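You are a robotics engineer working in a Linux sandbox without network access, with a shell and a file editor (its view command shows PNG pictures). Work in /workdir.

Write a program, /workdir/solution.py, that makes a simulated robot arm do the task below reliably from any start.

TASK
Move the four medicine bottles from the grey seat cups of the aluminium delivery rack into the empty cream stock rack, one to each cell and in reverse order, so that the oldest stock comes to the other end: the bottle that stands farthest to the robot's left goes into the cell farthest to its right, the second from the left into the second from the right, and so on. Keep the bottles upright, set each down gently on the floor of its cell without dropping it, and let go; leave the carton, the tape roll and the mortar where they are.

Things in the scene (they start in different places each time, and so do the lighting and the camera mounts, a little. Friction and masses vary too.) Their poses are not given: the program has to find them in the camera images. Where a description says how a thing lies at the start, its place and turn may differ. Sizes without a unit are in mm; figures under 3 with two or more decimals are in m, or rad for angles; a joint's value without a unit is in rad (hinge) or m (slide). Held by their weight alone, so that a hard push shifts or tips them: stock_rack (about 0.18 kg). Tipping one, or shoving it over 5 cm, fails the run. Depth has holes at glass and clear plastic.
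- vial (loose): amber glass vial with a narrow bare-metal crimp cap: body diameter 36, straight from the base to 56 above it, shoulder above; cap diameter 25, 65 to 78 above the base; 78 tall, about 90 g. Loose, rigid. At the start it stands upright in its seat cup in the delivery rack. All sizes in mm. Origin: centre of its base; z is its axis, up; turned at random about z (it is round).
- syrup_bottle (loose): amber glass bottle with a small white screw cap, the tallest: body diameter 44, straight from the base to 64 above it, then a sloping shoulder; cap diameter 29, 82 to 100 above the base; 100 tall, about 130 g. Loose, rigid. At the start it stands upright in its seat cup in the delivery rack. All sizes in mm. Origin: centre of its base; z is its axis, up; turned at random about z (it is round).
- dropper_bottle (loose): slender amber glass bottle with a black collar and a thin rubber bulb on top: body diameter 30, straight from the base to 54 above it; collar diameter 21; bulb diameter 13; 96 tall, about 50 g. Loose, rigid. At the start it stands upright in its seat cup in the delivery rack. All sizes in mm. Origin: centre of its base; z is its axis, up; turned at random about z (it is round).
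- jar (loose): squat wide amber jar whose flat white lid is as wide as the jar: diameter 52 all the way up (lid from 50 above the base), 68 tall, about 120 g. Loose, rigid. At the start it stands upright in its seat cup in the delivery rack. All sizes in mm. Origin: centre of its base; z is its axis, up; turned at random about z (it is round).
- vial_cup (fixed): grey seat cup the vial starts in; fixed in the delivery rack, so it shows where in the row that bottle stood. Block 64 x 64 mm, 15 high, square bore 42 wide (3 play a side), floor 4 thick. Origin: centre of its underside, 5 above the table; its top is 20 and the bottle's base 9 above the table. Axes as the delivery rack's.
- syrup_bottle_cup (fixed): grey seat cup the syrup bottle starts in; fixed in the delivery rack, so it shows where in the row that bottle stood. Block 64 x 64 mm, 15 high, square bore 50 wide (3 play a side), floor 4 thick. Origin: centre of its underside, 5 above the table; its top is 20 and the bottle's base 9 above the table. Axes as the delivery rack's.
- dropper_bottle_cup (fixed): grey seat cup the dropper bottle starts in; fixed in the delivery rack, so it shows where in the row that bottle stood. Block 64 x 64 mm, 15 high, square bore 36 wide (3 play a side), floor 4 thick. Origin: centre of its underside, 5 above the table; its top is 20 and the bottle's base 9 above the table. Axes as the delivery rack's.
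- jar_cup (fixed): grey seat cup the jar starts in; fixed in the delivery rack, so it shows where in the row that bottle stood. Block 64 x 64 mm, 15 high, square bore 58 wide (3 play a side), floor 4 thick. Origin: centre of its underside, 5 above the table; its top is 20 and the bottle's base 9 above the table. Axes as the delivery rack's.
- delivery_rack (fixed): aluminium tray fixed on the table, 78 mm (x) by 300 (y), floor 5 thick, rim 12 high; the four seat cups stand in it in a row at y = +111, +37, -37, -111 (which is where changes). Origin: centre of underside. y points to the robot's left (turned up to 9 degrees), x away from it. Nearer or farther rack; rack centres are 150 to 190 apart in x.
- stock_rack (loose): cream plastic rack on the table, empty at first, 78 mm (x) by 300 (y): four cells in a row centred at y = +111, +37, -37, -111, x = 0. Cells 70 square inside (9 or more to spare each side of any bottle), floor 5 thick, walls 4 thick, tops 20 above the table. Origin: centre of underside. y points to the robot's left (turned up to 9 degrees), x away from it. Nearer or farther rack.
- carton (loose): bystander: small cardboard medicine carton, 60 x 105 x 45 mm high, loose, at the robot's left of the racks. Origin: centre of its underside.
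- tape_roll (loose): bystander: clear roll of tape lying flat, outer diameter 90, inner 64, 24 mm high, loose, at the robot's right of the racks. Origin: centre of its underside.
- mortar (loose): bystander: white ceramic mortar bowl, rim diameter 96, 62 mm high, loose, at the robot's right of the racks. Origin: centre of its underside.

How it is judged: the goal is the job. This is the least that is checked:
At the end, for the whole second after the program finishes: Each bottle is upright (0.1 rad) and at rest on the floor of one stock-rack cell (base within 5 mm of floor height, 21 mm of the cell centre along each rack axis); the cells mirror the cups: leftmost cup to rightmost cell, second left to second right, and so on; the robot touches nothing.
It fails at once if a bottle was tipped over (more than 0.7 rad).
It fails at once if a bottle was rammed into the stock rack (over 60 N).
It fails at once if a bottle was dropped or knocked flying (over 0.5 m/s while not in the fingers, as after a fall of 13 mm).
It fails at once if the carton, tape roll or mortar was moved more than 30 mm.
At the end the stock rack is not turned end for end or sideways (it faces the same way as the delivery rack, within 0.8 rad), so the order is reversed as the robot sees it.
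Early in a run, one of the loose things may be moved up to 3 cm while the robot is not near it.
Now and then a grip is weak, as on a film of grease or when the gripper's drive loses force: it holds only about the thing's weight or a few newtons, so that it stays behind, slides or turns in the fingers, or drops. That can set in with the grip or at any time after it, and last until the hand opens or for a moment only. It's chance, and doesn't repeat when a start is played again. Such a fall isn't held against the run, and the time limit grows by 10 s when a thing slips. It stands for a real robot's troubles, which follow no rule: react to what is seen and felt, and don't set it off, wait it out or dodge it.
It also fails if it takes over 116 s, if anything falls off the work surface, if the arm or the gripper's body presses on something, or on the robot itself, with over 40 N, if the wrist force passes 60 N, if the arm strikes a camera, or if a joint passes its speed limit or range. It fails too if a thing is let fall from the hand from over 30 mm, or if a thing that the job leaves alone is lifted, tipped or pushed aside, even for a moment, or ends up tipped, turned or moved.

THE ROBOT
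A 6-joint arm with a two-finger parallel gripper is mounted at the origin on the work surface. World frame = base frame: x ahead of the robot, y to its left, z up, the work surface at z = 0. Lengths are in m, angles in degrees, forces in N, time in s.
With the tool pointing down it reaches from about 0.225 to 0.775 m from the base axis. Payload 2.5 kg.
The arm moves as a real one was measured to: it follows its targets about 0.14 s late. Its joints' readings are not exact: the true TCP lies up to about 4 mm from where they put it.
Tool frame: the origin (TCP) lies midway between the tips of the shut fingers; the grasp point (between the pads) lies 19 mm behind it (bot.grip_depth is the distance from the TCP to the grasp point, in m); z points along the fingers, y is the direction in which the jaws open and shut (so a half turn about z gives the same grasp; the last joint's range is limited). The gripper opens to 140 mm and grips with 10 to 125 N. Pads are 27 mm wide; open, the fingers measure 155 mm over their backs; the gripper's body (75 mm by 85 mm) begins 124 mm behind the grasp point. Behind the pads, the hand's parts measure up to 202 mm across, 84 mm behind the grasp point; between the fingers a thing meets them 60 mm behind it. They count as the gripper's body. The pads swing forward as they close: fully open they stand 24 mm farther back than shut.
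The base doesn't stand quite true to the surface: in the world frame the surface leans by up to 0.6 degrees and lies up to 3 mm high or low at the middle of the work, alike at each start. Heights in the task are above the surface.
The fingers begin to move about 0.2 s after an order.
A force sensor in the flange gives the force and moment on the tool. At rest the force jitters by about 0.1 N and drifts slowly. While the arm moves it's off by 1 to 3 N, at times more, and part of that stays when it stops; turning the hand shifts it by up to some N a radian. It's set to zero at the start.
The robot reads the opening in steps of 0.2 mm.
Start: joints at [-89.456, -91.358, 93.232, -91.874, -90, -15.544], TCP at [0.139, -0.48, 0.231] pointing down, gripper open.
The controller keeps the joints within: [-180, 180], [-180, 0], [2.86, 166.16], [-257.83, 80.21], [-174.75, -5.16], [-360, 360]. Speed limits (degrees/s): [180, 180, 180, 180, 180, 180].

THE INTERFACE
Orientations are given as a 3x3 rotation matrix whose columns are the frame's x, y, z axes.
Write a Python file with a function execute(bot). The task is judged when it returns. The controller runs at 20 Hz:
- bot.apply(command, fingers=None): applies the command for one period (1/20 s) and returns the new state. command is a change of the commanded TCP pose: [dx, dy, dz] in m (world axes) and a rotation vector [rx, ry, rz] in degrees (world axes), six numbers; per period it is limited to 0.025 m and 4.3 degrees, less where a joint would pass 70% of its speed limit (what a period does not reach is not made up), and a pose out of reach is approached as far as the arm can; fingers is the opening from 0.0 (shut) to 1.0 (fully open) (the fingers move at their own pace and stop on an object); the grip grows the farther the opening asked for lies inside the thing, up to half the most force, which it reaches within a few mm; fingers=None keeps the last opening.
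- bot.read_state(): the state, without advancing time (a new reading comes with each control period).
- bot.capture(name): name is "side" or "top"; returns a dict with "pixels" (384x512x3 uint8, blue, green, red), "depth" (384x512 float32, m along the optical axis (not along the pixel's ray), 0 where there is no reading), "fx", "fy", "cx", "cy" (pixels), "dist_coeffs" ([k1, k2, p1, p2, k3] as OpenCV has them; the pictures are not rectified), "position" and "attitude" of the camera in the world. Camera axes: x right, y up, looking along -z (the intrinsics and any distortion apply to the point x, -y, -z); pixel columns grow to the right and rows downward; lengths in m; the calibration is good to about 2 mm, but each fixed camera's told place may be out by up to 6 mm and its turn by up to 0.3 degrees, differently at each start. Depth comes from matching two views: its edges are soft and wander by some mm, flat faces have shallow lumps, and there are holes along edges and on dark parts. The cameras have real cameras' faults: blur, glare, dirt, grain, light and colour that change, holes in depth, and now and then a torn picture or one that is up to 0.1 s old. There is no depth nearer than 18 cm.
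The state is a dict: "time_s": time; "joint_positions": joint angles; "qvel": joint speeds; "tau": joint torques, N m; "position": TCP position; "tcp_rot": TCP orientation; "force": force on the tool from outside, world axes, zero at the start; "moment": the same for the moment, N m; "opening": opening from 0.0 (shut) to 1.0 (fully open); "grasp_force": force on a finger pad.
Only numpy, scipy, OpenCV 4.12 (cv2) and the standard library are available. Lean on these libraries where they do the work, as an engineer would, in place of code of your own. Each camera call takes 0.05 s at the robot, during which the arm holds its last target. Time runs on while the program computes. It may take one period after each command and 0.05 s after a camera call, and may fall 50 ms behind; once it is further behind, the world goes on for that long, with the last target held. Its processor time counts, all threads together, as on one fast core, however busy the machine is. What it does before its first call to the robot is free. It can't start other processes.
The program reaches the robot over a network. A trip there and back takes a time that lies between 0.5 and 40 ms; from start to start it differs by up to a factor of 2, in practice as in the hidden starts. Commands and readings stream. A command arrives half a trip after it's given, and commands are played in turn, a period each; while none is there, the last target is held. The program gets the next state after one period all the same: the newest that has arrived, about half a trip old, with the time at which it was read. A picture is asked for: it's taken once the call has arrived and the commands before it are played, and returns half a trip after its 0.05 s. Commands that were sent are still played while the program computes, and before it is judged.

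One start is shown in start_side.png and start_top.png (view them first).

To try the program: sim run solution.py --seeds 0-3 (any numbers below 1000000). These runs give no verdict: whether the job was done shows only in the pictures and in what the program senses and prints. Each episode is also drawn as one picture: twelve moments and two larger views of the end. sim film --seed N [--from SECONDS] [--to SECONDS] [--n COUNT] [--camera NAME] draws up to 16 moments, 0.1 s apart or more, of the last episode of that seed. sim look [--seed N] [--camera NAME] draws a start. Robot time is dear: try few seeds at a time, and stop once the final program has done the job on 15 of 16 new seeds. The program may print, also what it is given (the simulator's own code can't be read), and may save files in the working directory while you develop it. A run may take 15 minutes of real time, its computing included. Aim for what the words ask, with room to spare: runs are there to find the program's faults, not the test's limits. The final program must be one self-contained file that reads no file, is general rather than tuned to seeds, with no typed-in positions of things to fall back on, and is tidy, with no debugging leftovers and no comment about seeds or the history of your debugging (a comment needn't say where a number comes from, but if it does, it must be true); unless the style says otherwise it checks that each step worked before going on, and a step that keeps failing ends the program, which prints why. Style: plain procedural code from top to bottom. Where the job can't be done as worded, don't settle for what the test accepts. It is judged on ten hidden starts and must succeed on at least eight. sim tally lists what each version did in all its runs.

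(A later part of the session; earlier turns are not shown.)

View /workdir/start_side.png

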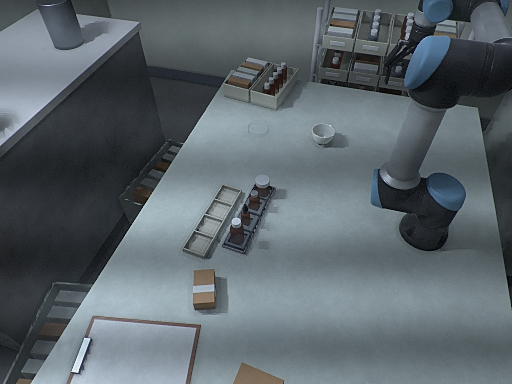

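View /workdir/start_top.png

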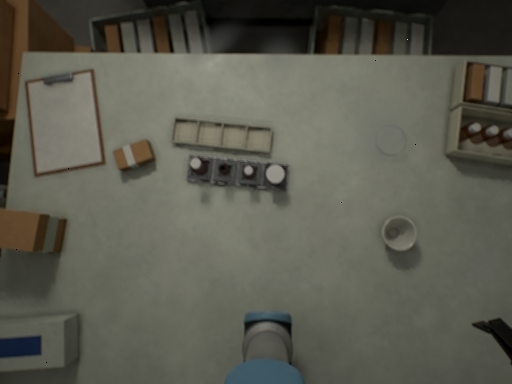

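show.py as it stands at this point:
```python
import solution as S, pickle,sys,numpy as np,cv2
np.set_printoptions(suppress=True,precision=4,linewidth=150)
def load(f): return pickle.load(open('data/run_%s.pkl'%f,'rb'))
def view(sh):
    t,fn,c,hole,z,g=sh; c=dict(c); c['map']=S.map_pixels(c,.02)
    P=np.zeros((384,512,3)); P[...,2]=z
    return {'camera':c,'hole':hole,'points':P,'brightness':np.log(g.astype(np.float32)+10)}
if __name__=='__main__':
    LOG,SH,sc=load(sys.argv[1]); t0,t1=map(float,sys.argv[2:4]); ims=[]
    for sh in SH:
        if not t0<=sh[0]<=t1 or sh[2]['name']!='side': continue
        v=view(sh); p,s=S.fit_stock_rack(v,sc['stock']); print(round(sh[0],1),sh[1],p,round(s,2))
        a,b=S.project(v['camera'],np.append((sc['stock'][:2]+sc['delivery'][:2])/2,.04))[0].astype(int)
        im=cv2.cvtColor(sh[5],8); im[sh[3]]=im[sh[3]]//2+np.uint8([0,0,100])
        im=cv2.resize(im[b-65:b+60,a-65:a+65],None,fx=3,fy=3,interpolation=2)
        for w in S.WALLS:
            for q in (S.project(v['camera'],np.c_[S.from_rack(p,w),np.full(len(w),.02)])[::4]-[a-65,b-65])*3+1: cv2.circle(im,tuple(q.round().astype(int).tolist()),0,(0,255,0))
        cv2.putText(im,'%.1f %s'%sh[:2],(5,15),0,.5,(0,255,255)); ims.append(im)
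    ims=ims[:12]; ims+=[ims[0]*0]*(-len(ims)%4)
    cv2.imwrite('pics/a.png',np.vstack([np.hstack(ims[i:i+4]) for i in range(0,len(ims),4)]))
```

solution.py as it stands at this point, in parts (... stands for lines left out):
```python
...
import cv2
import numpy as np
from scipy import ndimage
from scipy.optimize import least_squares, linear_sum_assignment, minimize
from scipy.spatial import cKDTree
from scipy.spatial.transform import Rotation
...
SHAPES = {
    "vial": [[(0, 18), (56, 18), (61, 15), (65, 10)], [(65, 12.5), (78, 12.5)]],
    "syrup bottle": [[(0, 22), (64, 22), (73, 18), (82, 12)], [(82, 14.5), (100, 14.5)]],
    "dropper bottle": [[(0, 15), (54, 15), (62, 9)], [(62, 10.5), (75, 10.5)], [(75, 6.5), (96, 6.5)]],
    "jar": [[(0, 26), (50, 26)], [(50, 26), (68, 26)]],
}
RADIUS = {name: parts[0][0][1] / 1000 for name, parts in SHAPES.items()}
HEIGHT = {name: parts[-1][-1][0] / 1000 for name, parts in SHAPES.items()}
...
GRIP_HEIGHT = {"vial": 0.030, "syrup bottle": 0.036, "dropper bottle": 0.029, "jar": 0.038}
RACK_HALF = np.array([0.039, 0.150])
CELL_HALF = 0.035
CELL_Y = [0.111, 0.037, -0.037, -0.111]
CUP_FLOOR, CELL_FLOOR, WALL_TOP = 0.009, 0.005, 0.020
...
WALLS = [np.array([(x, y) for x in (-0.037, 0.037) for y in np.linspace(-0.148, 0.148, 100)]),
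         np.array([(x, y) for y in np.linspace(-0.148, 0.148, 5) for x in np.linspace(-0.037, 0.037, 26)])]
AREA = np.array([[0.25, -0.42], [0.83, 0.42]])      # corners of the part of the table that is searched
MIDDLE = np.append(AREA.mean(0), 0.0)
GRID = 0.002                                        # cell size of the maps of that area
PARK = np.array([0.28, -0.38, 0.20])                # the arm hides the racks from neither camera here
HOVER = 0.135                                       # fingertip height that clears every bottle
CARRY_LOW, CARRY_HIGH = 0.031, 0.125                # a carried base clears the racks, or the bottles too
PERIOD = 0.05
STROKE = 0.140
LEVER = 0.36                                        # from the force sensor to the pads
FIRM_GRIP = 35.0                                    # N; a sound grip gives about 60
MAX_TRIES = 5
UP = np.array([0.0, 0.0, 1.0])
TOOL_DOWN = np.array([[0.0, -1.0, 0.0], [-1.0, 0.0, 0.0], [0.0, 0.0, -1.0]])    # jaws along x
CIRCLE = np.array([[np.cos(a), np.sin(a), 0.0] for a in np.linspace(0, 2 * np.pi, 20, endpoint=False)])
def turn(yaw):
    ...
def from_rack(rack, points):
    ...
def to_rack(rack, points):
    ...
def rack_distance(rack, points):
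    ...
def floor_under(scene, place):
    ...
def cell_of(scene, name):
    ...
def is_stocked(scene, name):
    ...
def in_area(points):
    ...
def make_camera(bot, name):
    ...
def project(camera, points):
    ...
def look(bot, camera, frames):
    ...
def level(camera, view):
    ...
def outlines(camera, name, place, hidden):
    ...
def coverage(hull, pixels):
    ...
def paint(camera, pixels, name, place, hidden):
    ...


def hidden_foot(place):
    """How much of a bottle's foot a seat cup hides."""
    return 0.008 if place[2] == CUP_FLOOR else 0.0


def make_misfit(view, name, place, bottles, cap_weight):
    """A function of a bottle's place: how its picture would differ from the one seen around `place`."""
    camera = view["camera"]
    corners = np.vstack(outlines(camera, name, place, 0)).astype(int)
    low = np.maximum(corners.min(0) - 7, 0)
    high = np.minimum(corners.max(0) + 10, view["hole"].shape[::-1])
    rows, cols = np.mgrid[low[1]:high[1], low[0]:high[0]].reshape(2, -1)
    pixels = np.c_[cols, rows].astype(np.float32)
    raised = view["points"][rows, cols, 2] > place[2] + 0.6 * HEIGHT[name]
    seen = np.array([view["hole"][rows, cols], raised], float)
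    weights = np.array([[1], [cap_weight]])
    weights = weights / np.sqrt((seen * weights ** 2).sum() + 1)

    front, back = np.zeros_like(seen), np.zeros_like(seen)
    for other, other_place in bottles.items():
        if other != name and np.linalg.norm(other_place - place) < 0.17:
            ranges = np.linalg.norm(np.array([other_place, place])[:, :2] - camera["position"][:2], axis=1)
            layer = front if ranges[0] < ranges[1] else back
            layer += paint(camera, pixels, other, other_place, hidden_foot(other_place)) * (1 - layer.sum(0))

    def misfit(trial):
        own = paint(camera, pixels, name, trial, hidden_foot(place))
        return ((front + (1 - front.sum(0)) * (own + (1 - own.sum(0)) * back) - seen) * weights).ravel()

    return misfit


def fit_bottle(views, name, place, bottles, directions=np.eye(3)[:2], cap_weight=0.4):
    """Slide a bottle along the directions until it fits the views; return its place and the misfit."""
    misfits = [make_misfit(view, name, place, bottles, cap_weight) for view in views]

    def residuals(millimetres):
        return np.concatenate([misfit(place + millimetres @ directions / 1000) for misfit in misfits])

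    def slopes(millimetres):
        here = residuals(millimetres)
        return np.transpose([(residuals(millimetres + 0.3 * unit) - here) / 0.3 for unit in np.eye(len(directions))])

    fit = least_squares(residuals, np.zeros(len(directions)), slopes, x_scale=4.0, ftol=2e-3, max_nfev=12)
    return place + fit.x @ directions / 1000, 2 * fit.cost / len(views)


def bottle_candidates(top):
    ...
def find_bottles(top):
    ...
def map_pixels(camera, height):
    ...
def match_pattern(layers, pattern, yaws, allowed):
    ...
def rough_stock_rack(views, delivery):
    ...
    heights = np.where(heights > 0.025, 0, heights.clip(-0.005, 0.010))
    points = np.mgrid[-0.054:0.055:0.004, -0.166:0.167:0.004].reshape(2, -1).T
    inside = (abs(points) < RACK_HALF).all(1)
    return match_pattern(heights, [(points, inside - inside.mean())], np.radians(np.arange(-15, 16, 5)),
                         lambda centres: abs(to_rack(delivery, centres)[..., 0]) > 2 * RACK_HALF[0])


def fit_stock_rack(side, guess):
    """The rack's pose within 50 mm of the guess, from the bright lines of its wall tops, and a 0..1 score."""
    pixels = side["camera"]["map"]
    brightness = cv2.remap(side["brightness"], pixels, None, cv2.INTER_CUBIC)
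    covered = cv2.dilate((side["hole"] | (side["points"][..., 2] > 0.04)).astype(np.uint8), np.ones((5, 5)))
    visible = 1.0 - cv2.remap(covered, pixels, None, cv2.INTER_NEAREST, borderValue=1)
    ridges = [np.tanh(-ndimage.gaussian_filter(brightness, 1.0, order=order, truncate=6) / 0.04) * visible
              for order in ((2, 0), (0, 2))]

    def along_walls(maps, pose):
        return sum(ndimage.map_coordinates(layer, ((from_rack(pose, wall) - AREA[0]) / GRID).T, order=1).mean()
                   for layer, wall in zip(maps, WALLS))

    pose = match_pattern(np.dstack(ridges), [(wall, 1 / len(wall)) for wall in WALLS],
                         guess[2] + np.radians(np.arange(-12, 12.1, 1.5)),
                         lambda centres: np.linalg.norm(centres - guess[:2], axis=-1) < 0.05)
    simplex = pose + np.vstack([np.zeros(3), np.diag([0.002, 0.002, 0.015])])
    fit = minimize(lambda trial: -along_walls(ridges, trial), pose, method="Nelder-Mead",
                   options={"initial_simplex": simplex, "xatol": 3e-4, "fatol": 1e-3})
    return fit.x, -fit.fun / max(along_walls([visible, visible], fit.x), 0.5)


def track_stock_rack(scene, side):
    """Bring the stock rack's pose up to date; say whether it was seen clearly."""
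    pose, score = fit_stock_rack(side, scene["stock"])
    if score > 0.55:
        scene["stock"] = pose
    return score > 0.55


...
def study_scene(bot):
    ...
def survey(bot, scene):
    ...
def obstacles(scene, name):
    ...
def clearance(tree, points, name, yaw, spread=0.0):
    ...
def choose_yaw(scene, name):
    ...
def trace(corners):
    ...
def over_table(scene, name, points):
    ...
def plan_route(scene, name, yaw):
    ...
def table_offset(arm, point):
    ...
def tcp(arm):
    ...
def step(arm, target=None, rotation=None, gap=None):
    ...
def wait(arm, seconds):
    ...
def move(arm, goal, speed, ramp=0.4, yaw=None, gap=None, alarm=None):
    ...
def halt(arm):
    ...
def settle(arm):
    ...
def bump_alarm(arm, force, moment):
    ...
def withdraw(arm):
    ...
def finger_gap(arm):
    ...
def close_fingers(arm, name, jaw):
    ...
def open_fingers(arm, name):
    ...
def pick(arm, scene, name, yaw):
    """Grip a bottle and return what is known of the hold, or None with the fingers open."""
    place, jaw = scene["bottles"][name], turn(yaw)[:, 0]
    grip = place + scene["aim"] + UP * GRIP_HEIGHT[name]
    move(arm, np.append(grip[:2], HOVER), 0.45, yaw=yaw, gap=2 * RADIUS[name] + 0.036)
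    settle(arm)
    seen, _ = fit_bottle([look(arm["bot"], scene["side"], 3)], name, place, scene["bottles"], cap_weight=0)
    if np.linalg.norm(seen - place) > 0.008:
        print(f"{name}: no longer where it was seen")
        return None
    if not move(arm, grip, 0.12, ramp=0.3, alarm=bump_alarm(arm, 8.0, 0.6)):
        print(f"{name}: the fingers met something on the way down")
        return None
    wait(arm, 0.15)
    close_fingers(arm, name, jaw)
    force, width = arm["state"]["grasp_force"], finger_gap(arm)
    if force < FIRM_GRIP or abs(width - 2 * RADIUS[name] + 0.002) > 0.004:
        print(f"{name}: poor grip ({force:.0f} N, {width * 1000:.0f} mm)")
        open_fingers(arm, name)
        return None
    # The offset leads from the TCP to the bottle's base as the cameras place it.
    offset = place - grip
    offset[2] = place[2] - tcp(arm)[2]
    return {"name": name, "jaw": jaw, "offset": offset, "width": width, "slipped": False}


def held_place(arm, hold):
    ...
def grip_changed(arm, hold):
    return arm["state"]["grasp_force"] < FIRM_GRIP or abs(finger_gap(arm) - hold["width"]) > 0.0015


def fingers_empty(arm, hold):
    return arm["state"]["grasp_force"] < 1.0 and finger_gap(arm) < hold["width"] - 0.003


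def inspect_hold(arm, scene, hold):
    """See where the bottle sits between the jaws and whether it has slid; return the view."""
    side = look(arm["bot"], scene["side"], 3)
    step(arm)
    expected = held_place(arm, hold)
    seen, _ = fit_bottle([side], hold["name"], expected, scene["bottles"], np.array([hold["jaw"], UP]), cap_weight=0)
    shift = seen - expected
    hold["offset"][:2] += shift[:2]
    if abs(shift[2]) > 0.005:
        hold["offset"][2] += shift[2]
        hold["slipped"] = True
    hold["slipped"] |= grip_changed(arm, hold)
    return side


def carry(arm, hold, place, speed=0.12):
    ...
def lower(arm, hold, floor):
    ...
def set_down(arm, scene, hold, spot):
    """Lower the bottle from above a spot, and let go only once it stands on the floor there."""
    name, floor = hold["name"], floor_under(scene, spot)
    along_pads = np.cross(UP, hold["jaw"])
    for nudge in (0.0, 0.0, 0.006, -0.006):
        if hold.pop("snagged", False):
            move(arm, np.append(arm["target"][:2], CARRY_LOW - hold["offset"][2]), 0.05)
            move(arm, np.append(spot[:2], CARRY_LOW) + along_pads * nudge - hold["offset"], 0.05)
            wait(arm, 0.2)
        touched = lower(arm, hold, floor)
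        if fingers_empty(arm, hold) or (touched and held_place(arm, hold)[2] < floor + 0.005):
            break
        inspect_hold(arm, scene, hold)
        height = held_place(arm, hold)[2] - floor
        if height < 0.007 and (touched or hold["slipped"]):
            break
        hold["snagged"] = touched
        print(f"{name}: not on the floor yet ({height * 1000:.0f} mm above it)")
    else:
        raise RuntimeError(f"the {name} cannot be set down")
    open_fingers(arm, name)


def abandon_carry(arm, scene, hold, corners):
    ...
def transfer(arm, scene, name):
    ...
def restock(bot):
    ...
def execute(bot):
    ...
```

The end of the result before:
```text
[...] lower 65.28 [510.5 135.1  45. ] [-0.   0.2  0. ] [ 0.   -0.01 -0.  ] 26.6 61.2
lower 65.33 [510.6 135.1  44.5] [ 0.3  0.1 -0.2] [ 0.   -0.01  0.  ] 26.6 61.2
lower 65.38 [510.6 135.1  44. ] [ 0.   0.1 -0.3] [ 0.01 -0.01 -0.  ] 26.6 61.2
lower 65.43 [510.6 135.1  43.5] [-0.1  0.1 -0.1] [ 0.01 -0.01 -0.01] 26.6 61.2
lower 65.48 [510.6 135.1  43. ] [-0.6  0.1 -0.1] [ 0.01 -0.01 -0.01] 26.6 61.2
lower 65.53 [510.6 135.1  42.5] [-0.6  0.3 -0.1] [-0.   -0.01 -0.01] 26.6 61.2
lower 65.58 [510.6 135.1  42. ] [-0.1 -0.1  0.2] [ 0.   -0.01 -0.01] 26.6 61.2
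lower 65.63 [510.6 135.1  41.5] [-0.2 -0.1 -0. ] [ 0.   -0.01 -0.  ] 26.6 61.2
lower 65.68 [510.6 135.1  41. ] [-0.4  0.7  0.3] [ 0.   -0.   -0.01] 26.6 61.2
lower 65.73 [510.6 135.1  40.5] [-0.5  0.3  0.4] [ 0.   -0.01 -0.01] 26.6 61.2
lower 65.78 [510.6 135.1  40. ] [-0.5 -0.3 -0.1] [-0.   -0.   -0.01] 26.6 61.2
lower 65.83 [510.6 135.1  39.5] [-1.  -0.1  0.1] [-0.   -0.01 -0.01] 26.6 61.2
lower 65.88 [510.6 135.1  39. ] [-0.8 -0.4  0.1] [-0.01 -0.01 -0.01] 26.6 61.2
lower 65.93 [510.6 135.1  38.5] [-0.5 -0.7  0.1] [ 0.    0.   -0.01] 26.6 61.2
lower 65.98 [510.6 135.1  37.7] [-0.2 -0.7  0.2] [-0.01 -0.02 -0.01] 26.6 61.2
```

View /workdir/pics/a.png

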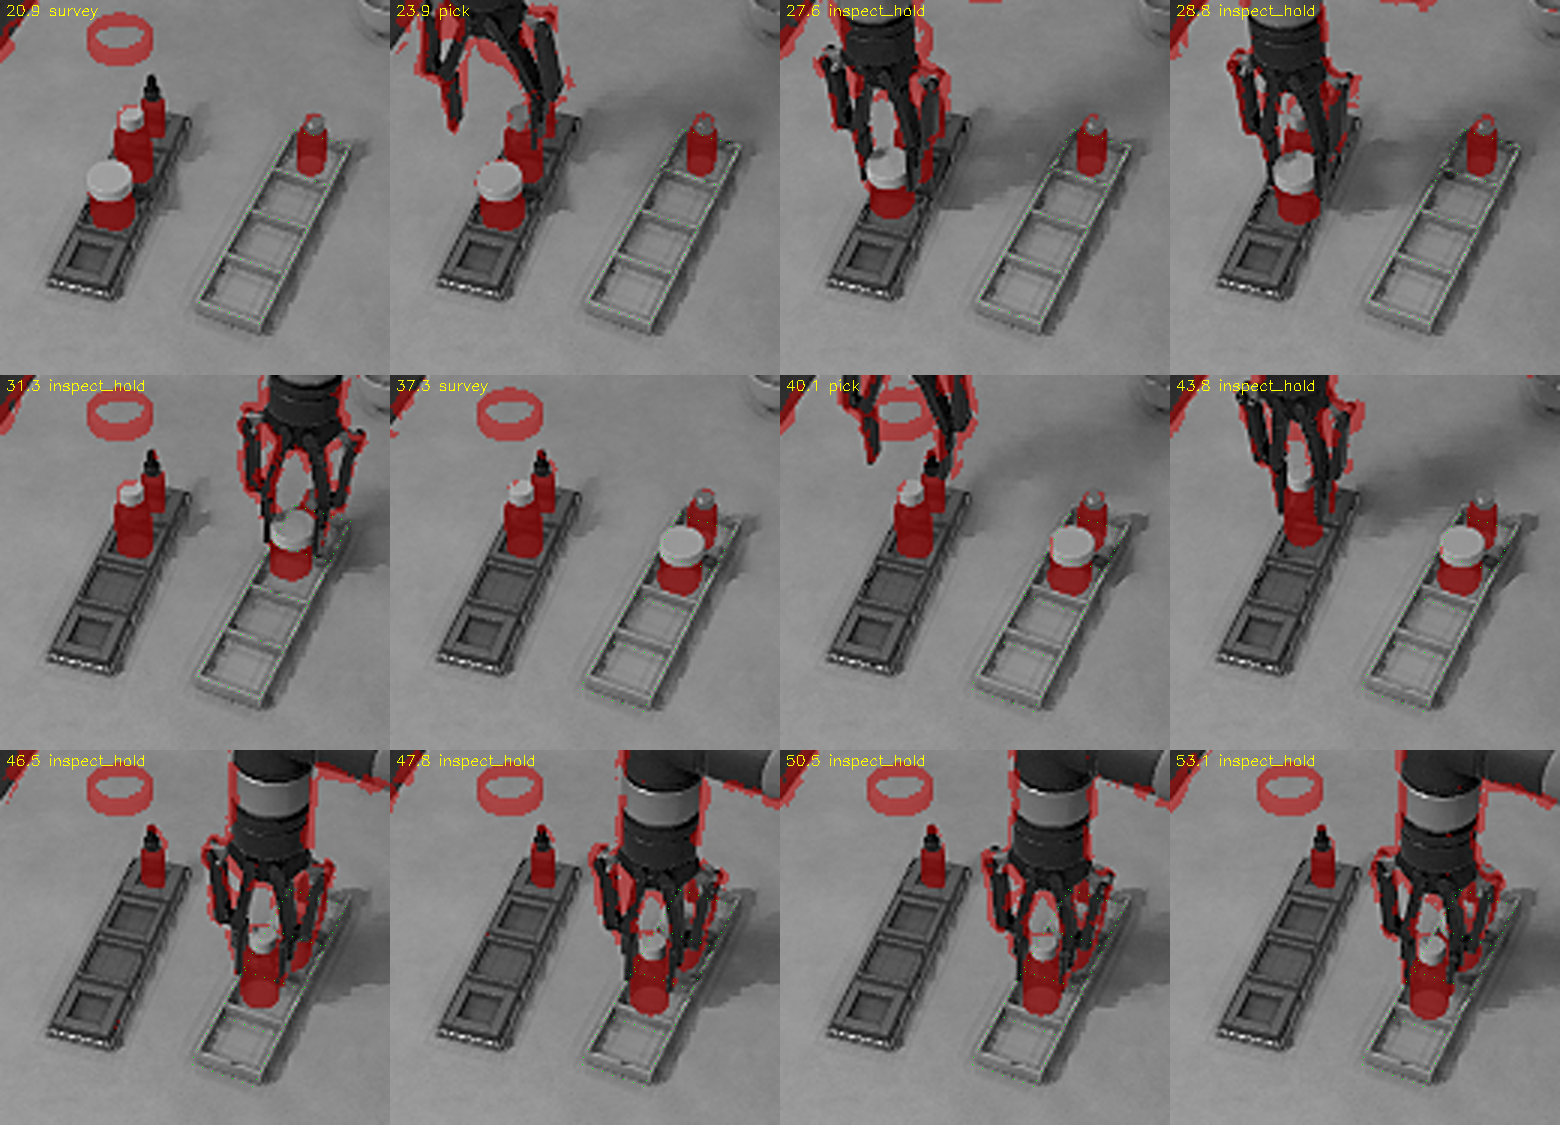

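```bash
cd /workdir; cat > t4.py <<'E'
from show import *
from scipy import ndimage
import glob
from off0 import Bot
cases=[]
for f,true in(('68791',[.5005,-.0066,-.103]),('68416',None),('49360',None)):
    LOG,SH,sc=load(f)
    for sh in SH[::1]:
        if sh[2]['name']=='side' and sh[0]>8: cases.append((f,view(sh),np.array(true) if true else sc['stock']))
for f in sorted(glob.glob('data/g*.pkl')):
    b=Bot(pickle.load(open(f,'rb'))); sc,_=S.study_scene(b); v=S.look(b,sc['side'],3); S.track_stock_rack(sc,v); cases.append((f[5:7],v,sc['stock']))
def maps(side,sc,sig):
    px=side['camera']['map']; b=cv2.remap(side['brightness'],px,None,cv2.INTER_CUBIC)
    cov=cv2.dilate((side["hole"] | (side["points"][..., 2] > 0.04)).astype(np.uint8), np.ones((5, 5)))
    vis=1.0-cv2.remap(cov,px,None,cv2.INTER_NEAREST,borderValue=1)
    return [np.tanh(-ndimage.gaussian_filter(b,sig,order=o,truncate=6)*sig**2/sc)*vis for o in((2,0),(0,2))],vis
d=np.arange(-.04,.0401,.001)
for sc,sig in((.04,1),(.1,1),(.2,1),(.1,1.5),(.2,1.5),(.15,2),(.3,2)):
    res={}
    for f,v,p in cases:
        R,vis=maps(v,sc,sig); row=[]
        for ax in(0,1):
            w=S.WALLS[ax]; P=np.array([S.from_rack(p,w+np.eye(2)[ax]*x) for x in d]); c=((P-S.AREA[0])/S.GRID).transpose(2,0,1)
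            s=ndimage.map_coordinates(R[ax],c,order=1).mean(1); n=ndimage.map_coordinates(vis,c,order=1).mean(1)[40]
            near=abs(d)<.005; row+=[s[near].max()/n,s[~near].max()/s[near].max(),abs(d[near][s[near].argmax()])*1e3]
        res.setdefault(f if len(f)>2 else 'g',[]).append(row)
    print(sc,sig)
    for f,r in res.items(): r=np.array(r); print('  ',f,'min',r.min(0)[[0,3]].round(2),'worst ratio',r.max(0)[[1,4]].round(2),'shift',r.max(0)[[2,5]].round(1))
E
cat > off0.py <<'E'
class Bot:
    def __init__(s,D): s.D=D; s.i=0
    def capture(s,n): s.i+=1; return s.D[n][s.i%len(s.D[n])]
E
python3 t4.py
```

```text
0.04 1
   68791 min [0.67 0.52] worst ratio [0.89 1.6 ] shift [0. 1.]
   68416 min [0.78 0.6 ] worst ratio [0.85 1.17] shift [0. 0.]
   49360 min [0.73 0.58] worst ratio [0.9  0.94] shift [1. 1.]
   g min [0.78 0.73] worst ratio [0.85 1.01] shift [0. 0.]
0.1 1
   68791 min [0.62 0.36] worst ratio [0.59 1.19] shift [0. 1.]
   68416 min [0.65 0.43] worst ratio [0.59 0.99] shift [0. 0.]
   49360 min [0.56 0.38] worst ratio [0.72 0.75] shift [1. 1.]
   g min [0.59 0.43] worst ratio [0.66 1.2 ] shift [0. 0.]
0.2 1
   68791 min [0.46 0.23] worst ratio [0.44 1.  ] shift [0. 1.]
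   68416 min [0.44 0.26] worst ratio [0.47 0.89] shift [0. 0.]
   49360 min [0.36 0.22] worst ratio [0.64 0.67] shift [1. 1.]
   g min [0.38 0.23] worst ratio [0.6  1.36] shift [0. 0.]
0.1 1.5
   68791 min [0.63 0.41] worst ratio [0.68 1.36] shift [1. 1.]
   68416 min [0.6  0.52] worst ratio [0.78 1.05] shift [1. 0.]
   49360 min [0.6  0.46] worst ratio [0.87 0.77] shift [1. 1.]
   g min [0.56 0.53] worst ratio [0.88 1.11] shift [0. 0.]
0.2 1.5
   68791 min [0.47 0.27] worst ratio [0.52 1.11] shift [0. 1.]
   68416 min [0.4  0.33] worst ratio [0.68 0.95] shift [1. 0.]
   49360 min [0.4  0.28] worst ratio [0.77 0.68] shift [1. 1.]
   g min [0.32 0.3 ] worst ratio [0.85 1.24] shift [0. 0.]
0.15 2
   68791 min [0.45 0.33] worst ratio [0.6  1.14] shift [1. 1.]
   68416 min [0.34 0.43] worst ratio [0.95 1.01] shift [2. 1.]
   49360 min [0.41 0.36] worst ratio [1.03 0.67] shift [2. 1.]
   g min [0.2  0.39] worst ratio [1.81 1.15] shift [1. 1.]
0.3 2
   68791 min [0.28 0.2 ] worst ratio [0.53 0.99] shift [1. 1.]
   68416 min [0.19 0.25] worst ratio [0.92 0.95] shift [1. 1.]
   49360 min [0.23 0.2 ] worst ratio [0.98 0.64] shift [2. 1.]
   g min [0.1  0.21] worst ratio [1.85 1.25] shift [1. 1.]
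```

```bash
cd /workdir; python3 - <<'E'
s=open('t4.py').read(); exec(s[:s.index('def maps')])
d=np.arange(-.03,.0401,.001); im=np.full((900,1500,3),255,np.uint8); seen={}
for f,v,p in cases:
    if seen.get(f,0)>=1: continue
    k=len(seen); seen[f]=1
    b=cv2.remap(v['brightness'],v['camera']['map'],None,cv2.INTER_CUBIC)
    ox,oy=(k%3)*500,(k//3)*300
    cv2.line(im,(ox+210,oy),(ox+210,oy+290),(0,0,0)); cv2.putText(im,f,(ox,oy+20),0,.6,(0,0,0))
    for j,y in enumerate(np.linspace(-.148,.148,5)):
        w=np.c_[np.linspace(-.022,.022,20),np.full(20,y)]
        P=np.array([S.from_rack(p,w+[0,x]) for x in d]); s=ndimage.map_coordinates(b,((P-S.AREA[0])/S.GRID).transpose(2,0,1),order=1).mean(1)
        s-=np.median(s); cv2.polylines(im,[np.c_[ox+np.arange(len(d))*7,oy+120-s.clip(-.6,.4)*280].astype(np.int32)],False,[(200,200,200),(255,0,0),(0,160,0),(0,0,255),(200,0,200)][j])
cv2.imwrite('pics/a.png',im)
E
```

View /workdir/pics/a.png

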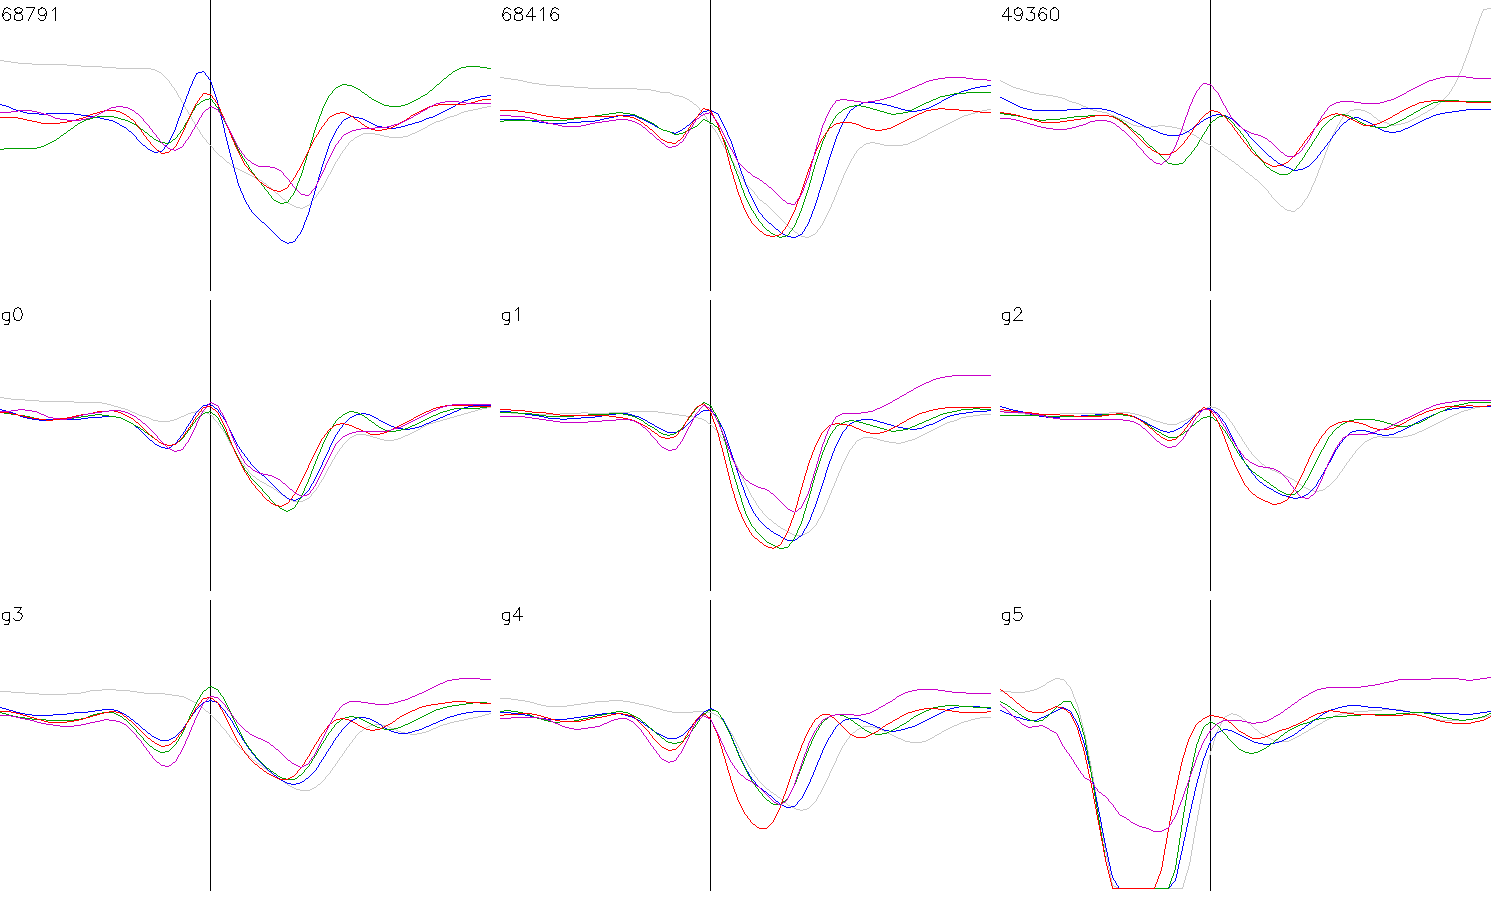

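```bash
cd /workdir; python3 - <<'E'
s=open('solution.py').read()
a=s.index('def fit_stock_rack'); b=s.index('    def along_walls')
s=s[:a]+'''def wall_maps(side):
    """Maps of how much each spot looks like the top of a long wall and of a cross wall, and of what is visible."""
    pixels = side["camera"]["map"]
    brightness = cv2.remap(side["brightness"], pixels, None, cv2.INTER_CUBIC)
    covered = cv2.dilate((side["hole"] | (side["points"][..., 2] > 0.04)).astype(np.uint8), np.ones((5, 5)))
    visible = 1.0 - cv2.remap(covered, pixels, None, cv2.INTER_NEAREST, borderValue=1)
    long_top, cross_top = [np.tanh(-ndimage.gaussian_filter(brightness, 1.0, order=order, truncate=6) / 0.08)
                           for order in ((2, 0), (0, 2))]
    # A cross wall's foot also shows as a bright line, but only its top has the dark face on the camera's side.
    smooth = ndimage.gaussian_filter(brightness, 1.0)
    face, floor = [np.roll(smooth, -round(distance / GRID), axis=1) for distance in (0.010, 0.022)]
    dark_face = np.tanh((np.minimum(smooth, floor) - face) / 0.15)
    return [long_top * visible, (cross_top + dark_face) / 2 * visible], visible


def fit_stock_rack(side, guess):
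    """The rack's pose within 50 mm of the guess, and a score of up to 1 for how well its walls show."""
    ridges, visible = wall_maps(side)

'''+s[b:]
s=s.replace("score > 0.55","score > 0.4")
s=s.replace('''def make_misfit(view, name, place, bottles, cap_weight):
    """A function of a bottle's place: how its picture would differ from the one seen around `place`."""''','''def make_misfit(view, name, place, bottles, foot_only):
    """A function of a bottle's place: how its picture would differ from the one seen around `place`.

    The fingers' edges make holes too, so with the hand about a bottle only its foot is compared.
    """''')
s=s.replace('''    rows, cols = np.mgrid[low[1]:high[1]''','''    if foot_only:
        low[1] = project(camera, place + UP * 0.014)[0, 1]
    rows, cols = np.mgrid[low[1]:high[1]''')
s=s.replace("[[1], [cap_weight]]","[[1], [0 if foot_only else 0.4]]").replace("cap_weight=0.4","foot_only=False").replace("bottles, cap_weight)","bottles, foot_only)").replace("cap_weight=0","foot_only=True")
s=s.replace('''    seen, _ = fit_bottle([side], hold["name"], expected, scene["bottles"], np.array([hold["jaw"], UP]), foot_only=True)
''','''    directions = np.array([hold["jaw"], UP])
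    seen, _ = fit_bottle([side], hold["name"], expected, scene["bottles"], directions, foot_only=True)
''')
open('solution.py','w').write(s)
E
cat > t5.py <<'E'
s=open('t4.py').read(); exec(s[:s.index('def maps')])
d=np.arange(-.04,.0401,.001);res={}
for f,v,p in cases:
    R,vis=S.wall_maps(v); row=[]
    for ax in(0,1):
        w=S.WALLS[ax]; P=np.array([S.from_rack(p,w+np.eye(2)[ax]*x) for x in d]); c=((P-S.AREA[0])/S.GRID).transpose(2,0,1)
        s=ndimage.map_coordinates(R[ax],c,order=1).mean(1); near=abs(d)<.006; row+=[s[~near].max()/s[near].max()]
    q,sc=S.fit_stock_rack(v,p+[.015,-.02,.05]); res.setdefault(f,[]).append(row+[sc,*((q-p)*1e3)])
for f,r in res.items(): r=np.array(r); print(f,len(r),r.min(0).round(2),r.max(0).round(2))
for f in('68791','68416','49360'):
    LOG,SH,sc=load(f); t=np.array([l[1] for l in LOG]); jaw=S.turn(sc['delivery'][2])[:,0]
    for sh in SH:
        if sh[1]!='inspect_hold': continue
        l=LOG[np.searchsorted(t,sh[0])]; n=min(S.RADIUS,key=lambda n:abs(2000*S.RADIUS[n]-3-l[6])); e=l[3]-S.UP*S.GRIP_HEIGHT[n]; v=view(sh)
        print(f,round(sh[0],1),n[:3],[((S.fit_bottle([v],n,e+S.UP*dz,{},np.array([jaw,S.UP]),True)[0]-e)*1e3).round(1)[[0,2]].tolist() for dz in(0,.015,.028)])
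E
python3 t5.py
```

```text
68791 24 [  0.34  -0.01   0.57  -1.51  -0.26 -17.68] [0.66 0.23 0.81 0.23 1.46 2.09]
68416 24 [ 0.4  -0.03  0.67 -0.51  0.11 -3.55] [0.64 0.08 0.8  0.14 0.72 5.07]
49360 21 [  0.58   0.03   0.6   -0.77  -0.38 -10.45] [ 0.75  0.35  0.73  0.74  0.37 -0.25]
g0 1 [ 0.38  0.02  0.77  0.01 -0.02  0.1 ] [ 0.38  0.02  0.77  0.01 -0.02  0.1 ]
g1 1 [ 0.7   0.03  0.78 -0.01  0.03 -0.06] [ 0.7   0.03  0.78 -0.01  0.03 -0.06]
g2 1 [ 0.5  -0.04  0.68  0.01  0.03  0.29] [ 0.5  -0.04  0.68  0.01  0.03  0.29]
g3 1 [ 0.7   0.05  0.68  0.   -0.03  0.22] [ 0.7   0.05  0.68  0.   -0.03  0.22]
g4 1 [ 0.54 -0.03  0.69 -0.01 -0.    0.02] [ 0.54 -0.03  0.69 -0.01 -0.    0.02]
g5 1 [ 0.59  0.17  0.73 -0.03  0.   -0.14] [ 0.59  0.17  0.73 -0.03  0.   -0.14]
68791 8.5 via [[-0.4, 2.1], [0.1, 1.9], [0.5, 1.7]]
68791 10.1 via [[-1.8, 3.3], [-0.3, 2.8], [0.2, 2.6]]
68791 13.1 via [[-1.1, 2.2], [-1.1, 2.1], [-0.9, 2.1]]
68791 14.7 via [[-0.8, 3.0], [-0.5, 2.9], [-0.5, 2.9]]
68791 27.6 jar [[-1.4, 3.5], [-0.2, 2.2], [-0.2, 1.9]]
68791 28.8 jar [[-1.0, 2.2], [-0.3, 1.8], [-0.1, 1.5]]
68791 31.3 jar [[-1.5, 3.0], [-1.3, 2.5], [-1.2, 2.4]]
68791 43.8 syr [[-1.8, 3.8], [-0.6, 3.3], [-0.2, 3.2]]
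68791 46.5 syr [[-1.1, 2.7], [-1.9, 2.9], [-0.9, 2.6]]
68791 47.8 syr [[-1.0, 2.2], [-0.3, 2.0], [-0.0, 2.0]]
68791 50.5 syr [[-1.9, 3.1], [-2.3, 3.2], [-2.2, 3.2]]
68791 53.1 syr [[-1.6, 2.2], [-2.1, 2.3], [-1.6, 2.2]]
68791 66.8 jar [[-2.4, 4.0], [-1.1, 2.3], [-0.9, 1.9]]
68791 68.0 jar [[-4.0, 5.2], [-3.0, 3.7], [-2.9, 3.2]]
68791 69.4 jar [[-1.0, -2.4], [-2.8, 0.7], [-3.1, 1.1]]
68791 72.1 jar [[-0.8, -2.1], [-2.6, 0.5], [-2.9, 1.0]]
68791 74.7 jar [[-0.5, -4.8], [1.0, -4.9], [-1.9, -1.6]]
68791 77.5 jar [[-2.8, 1.3], [-2.3, 2.2], [-2.0, 2.1]]
68416 9.3 syr [[-5.0, 1.4], [-4.4, 1.3], [-4.3, 1.3]]
68416 10.5 syr [[-5.0, 0.7], [-4.6, 0.6], [-4.7, 0.6]]
68416 13.5 syr [[-3.7, -0.2], [-3.2, -0.2], [-3.4, -0.2]]
68416 26.4 via [[-6.0, 1.4], [-4.3, 1.0], [-4.1, 1.0]]
68416 29.4 via [[-4.9, 1.7], [-4.6, 1.7], [-4.6, 1.7]]
68416 42.1 jar [[-6.2, 1.7], [-5.4, 1.2], [-5.4, 1.0]]
68416 45.1 jar [[-4.6, 4.8], [-4.4, 4.3], [-4.4, 4.3]]
68416 46.3 jar [[-4.2, 4.9], [-4.5, 4.3], [-4.6, 4.1]]
68416 59.1 dro [[-4.9, 1.9], [-4.6, 1.9], [-4.5, 1.9]]
68416 60.6 dro [[-4.5, 1.8], [-4.0, 1.7], [-3.9, 1.7]]
68416 64.2 dro [[-4.3, 7.7], [-4.1, 7.7], [-4.0, 7.8]]
68416 66.5 dro [[-3.9, 7.8], [-4.1, 7.8], [-4.2, 7.9]]
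68416 77.0 dro [[-3.4, 1.0], [-2.0, 1.0], [-1.6, 1.0]]
68416 78.5 dro [[-4.2, 1.4], [-4.5, 1.4], [-4.5, 1.5]]
68416 79.7 dro [[-3.9, 1.5], [-3.8, 1.5], [-3.9, 1.5]]
49360 8.0 dro [[6.0, 3.7], [7.1, 3.4], [7.9, 3.8]]
49360 11.2 dro [[4.8, 1.9], [6.7, 1.1], [9.3, 23.4]]
49360 12.3 dro [[5.1, 2.3], [6.3, 1.7], [9.6, 9.4]]
49360 25.4 via [[6.3, 2.4], [6.8, 2.2], [7.2, 2.3]]
49360 28.4 via [[4.5, 2.5], [5.3, 2.0], [6.9, 1.3]]
49360 40.8 jar [[5.5, 2.5], [6.2, 1.6], [6.1, 1.4]]
49360 42.5 jar [[5.5, 2.7], [5.9, 2.2], [5.9, 1.2]]
49360 45.1 jar [[4.3, 3.5], [5.0, 3.0], [5.2, 2.6]]
49360 46.8 jar [[2.8, 4.1], [3.0, 3.4], [2.9, 2.9]]
49360 48.0 jar [[3.6, 3.8], [3.4, 3.3], [3.5, 2.4]]
49360 61.1 syr [[6.7, 0.8], [6.6, 0.8], [6.7, 0.8]]
49360 62.8 syr [[5.0, 1.8], [5.7, 1.6], [6.6, 1.5]]
49360 66.5 syr [[4.1, 4.3], [4.4, 4.1], [5.0, 3.8]]
49360 68.2 syr [[2.9, 5.1], [3.5, 4.7], [4.5, 4.0]]
49360 69.3 syr [[3.5, 4.7], [3.7, 4.6], [4.6, 4.0]]
```

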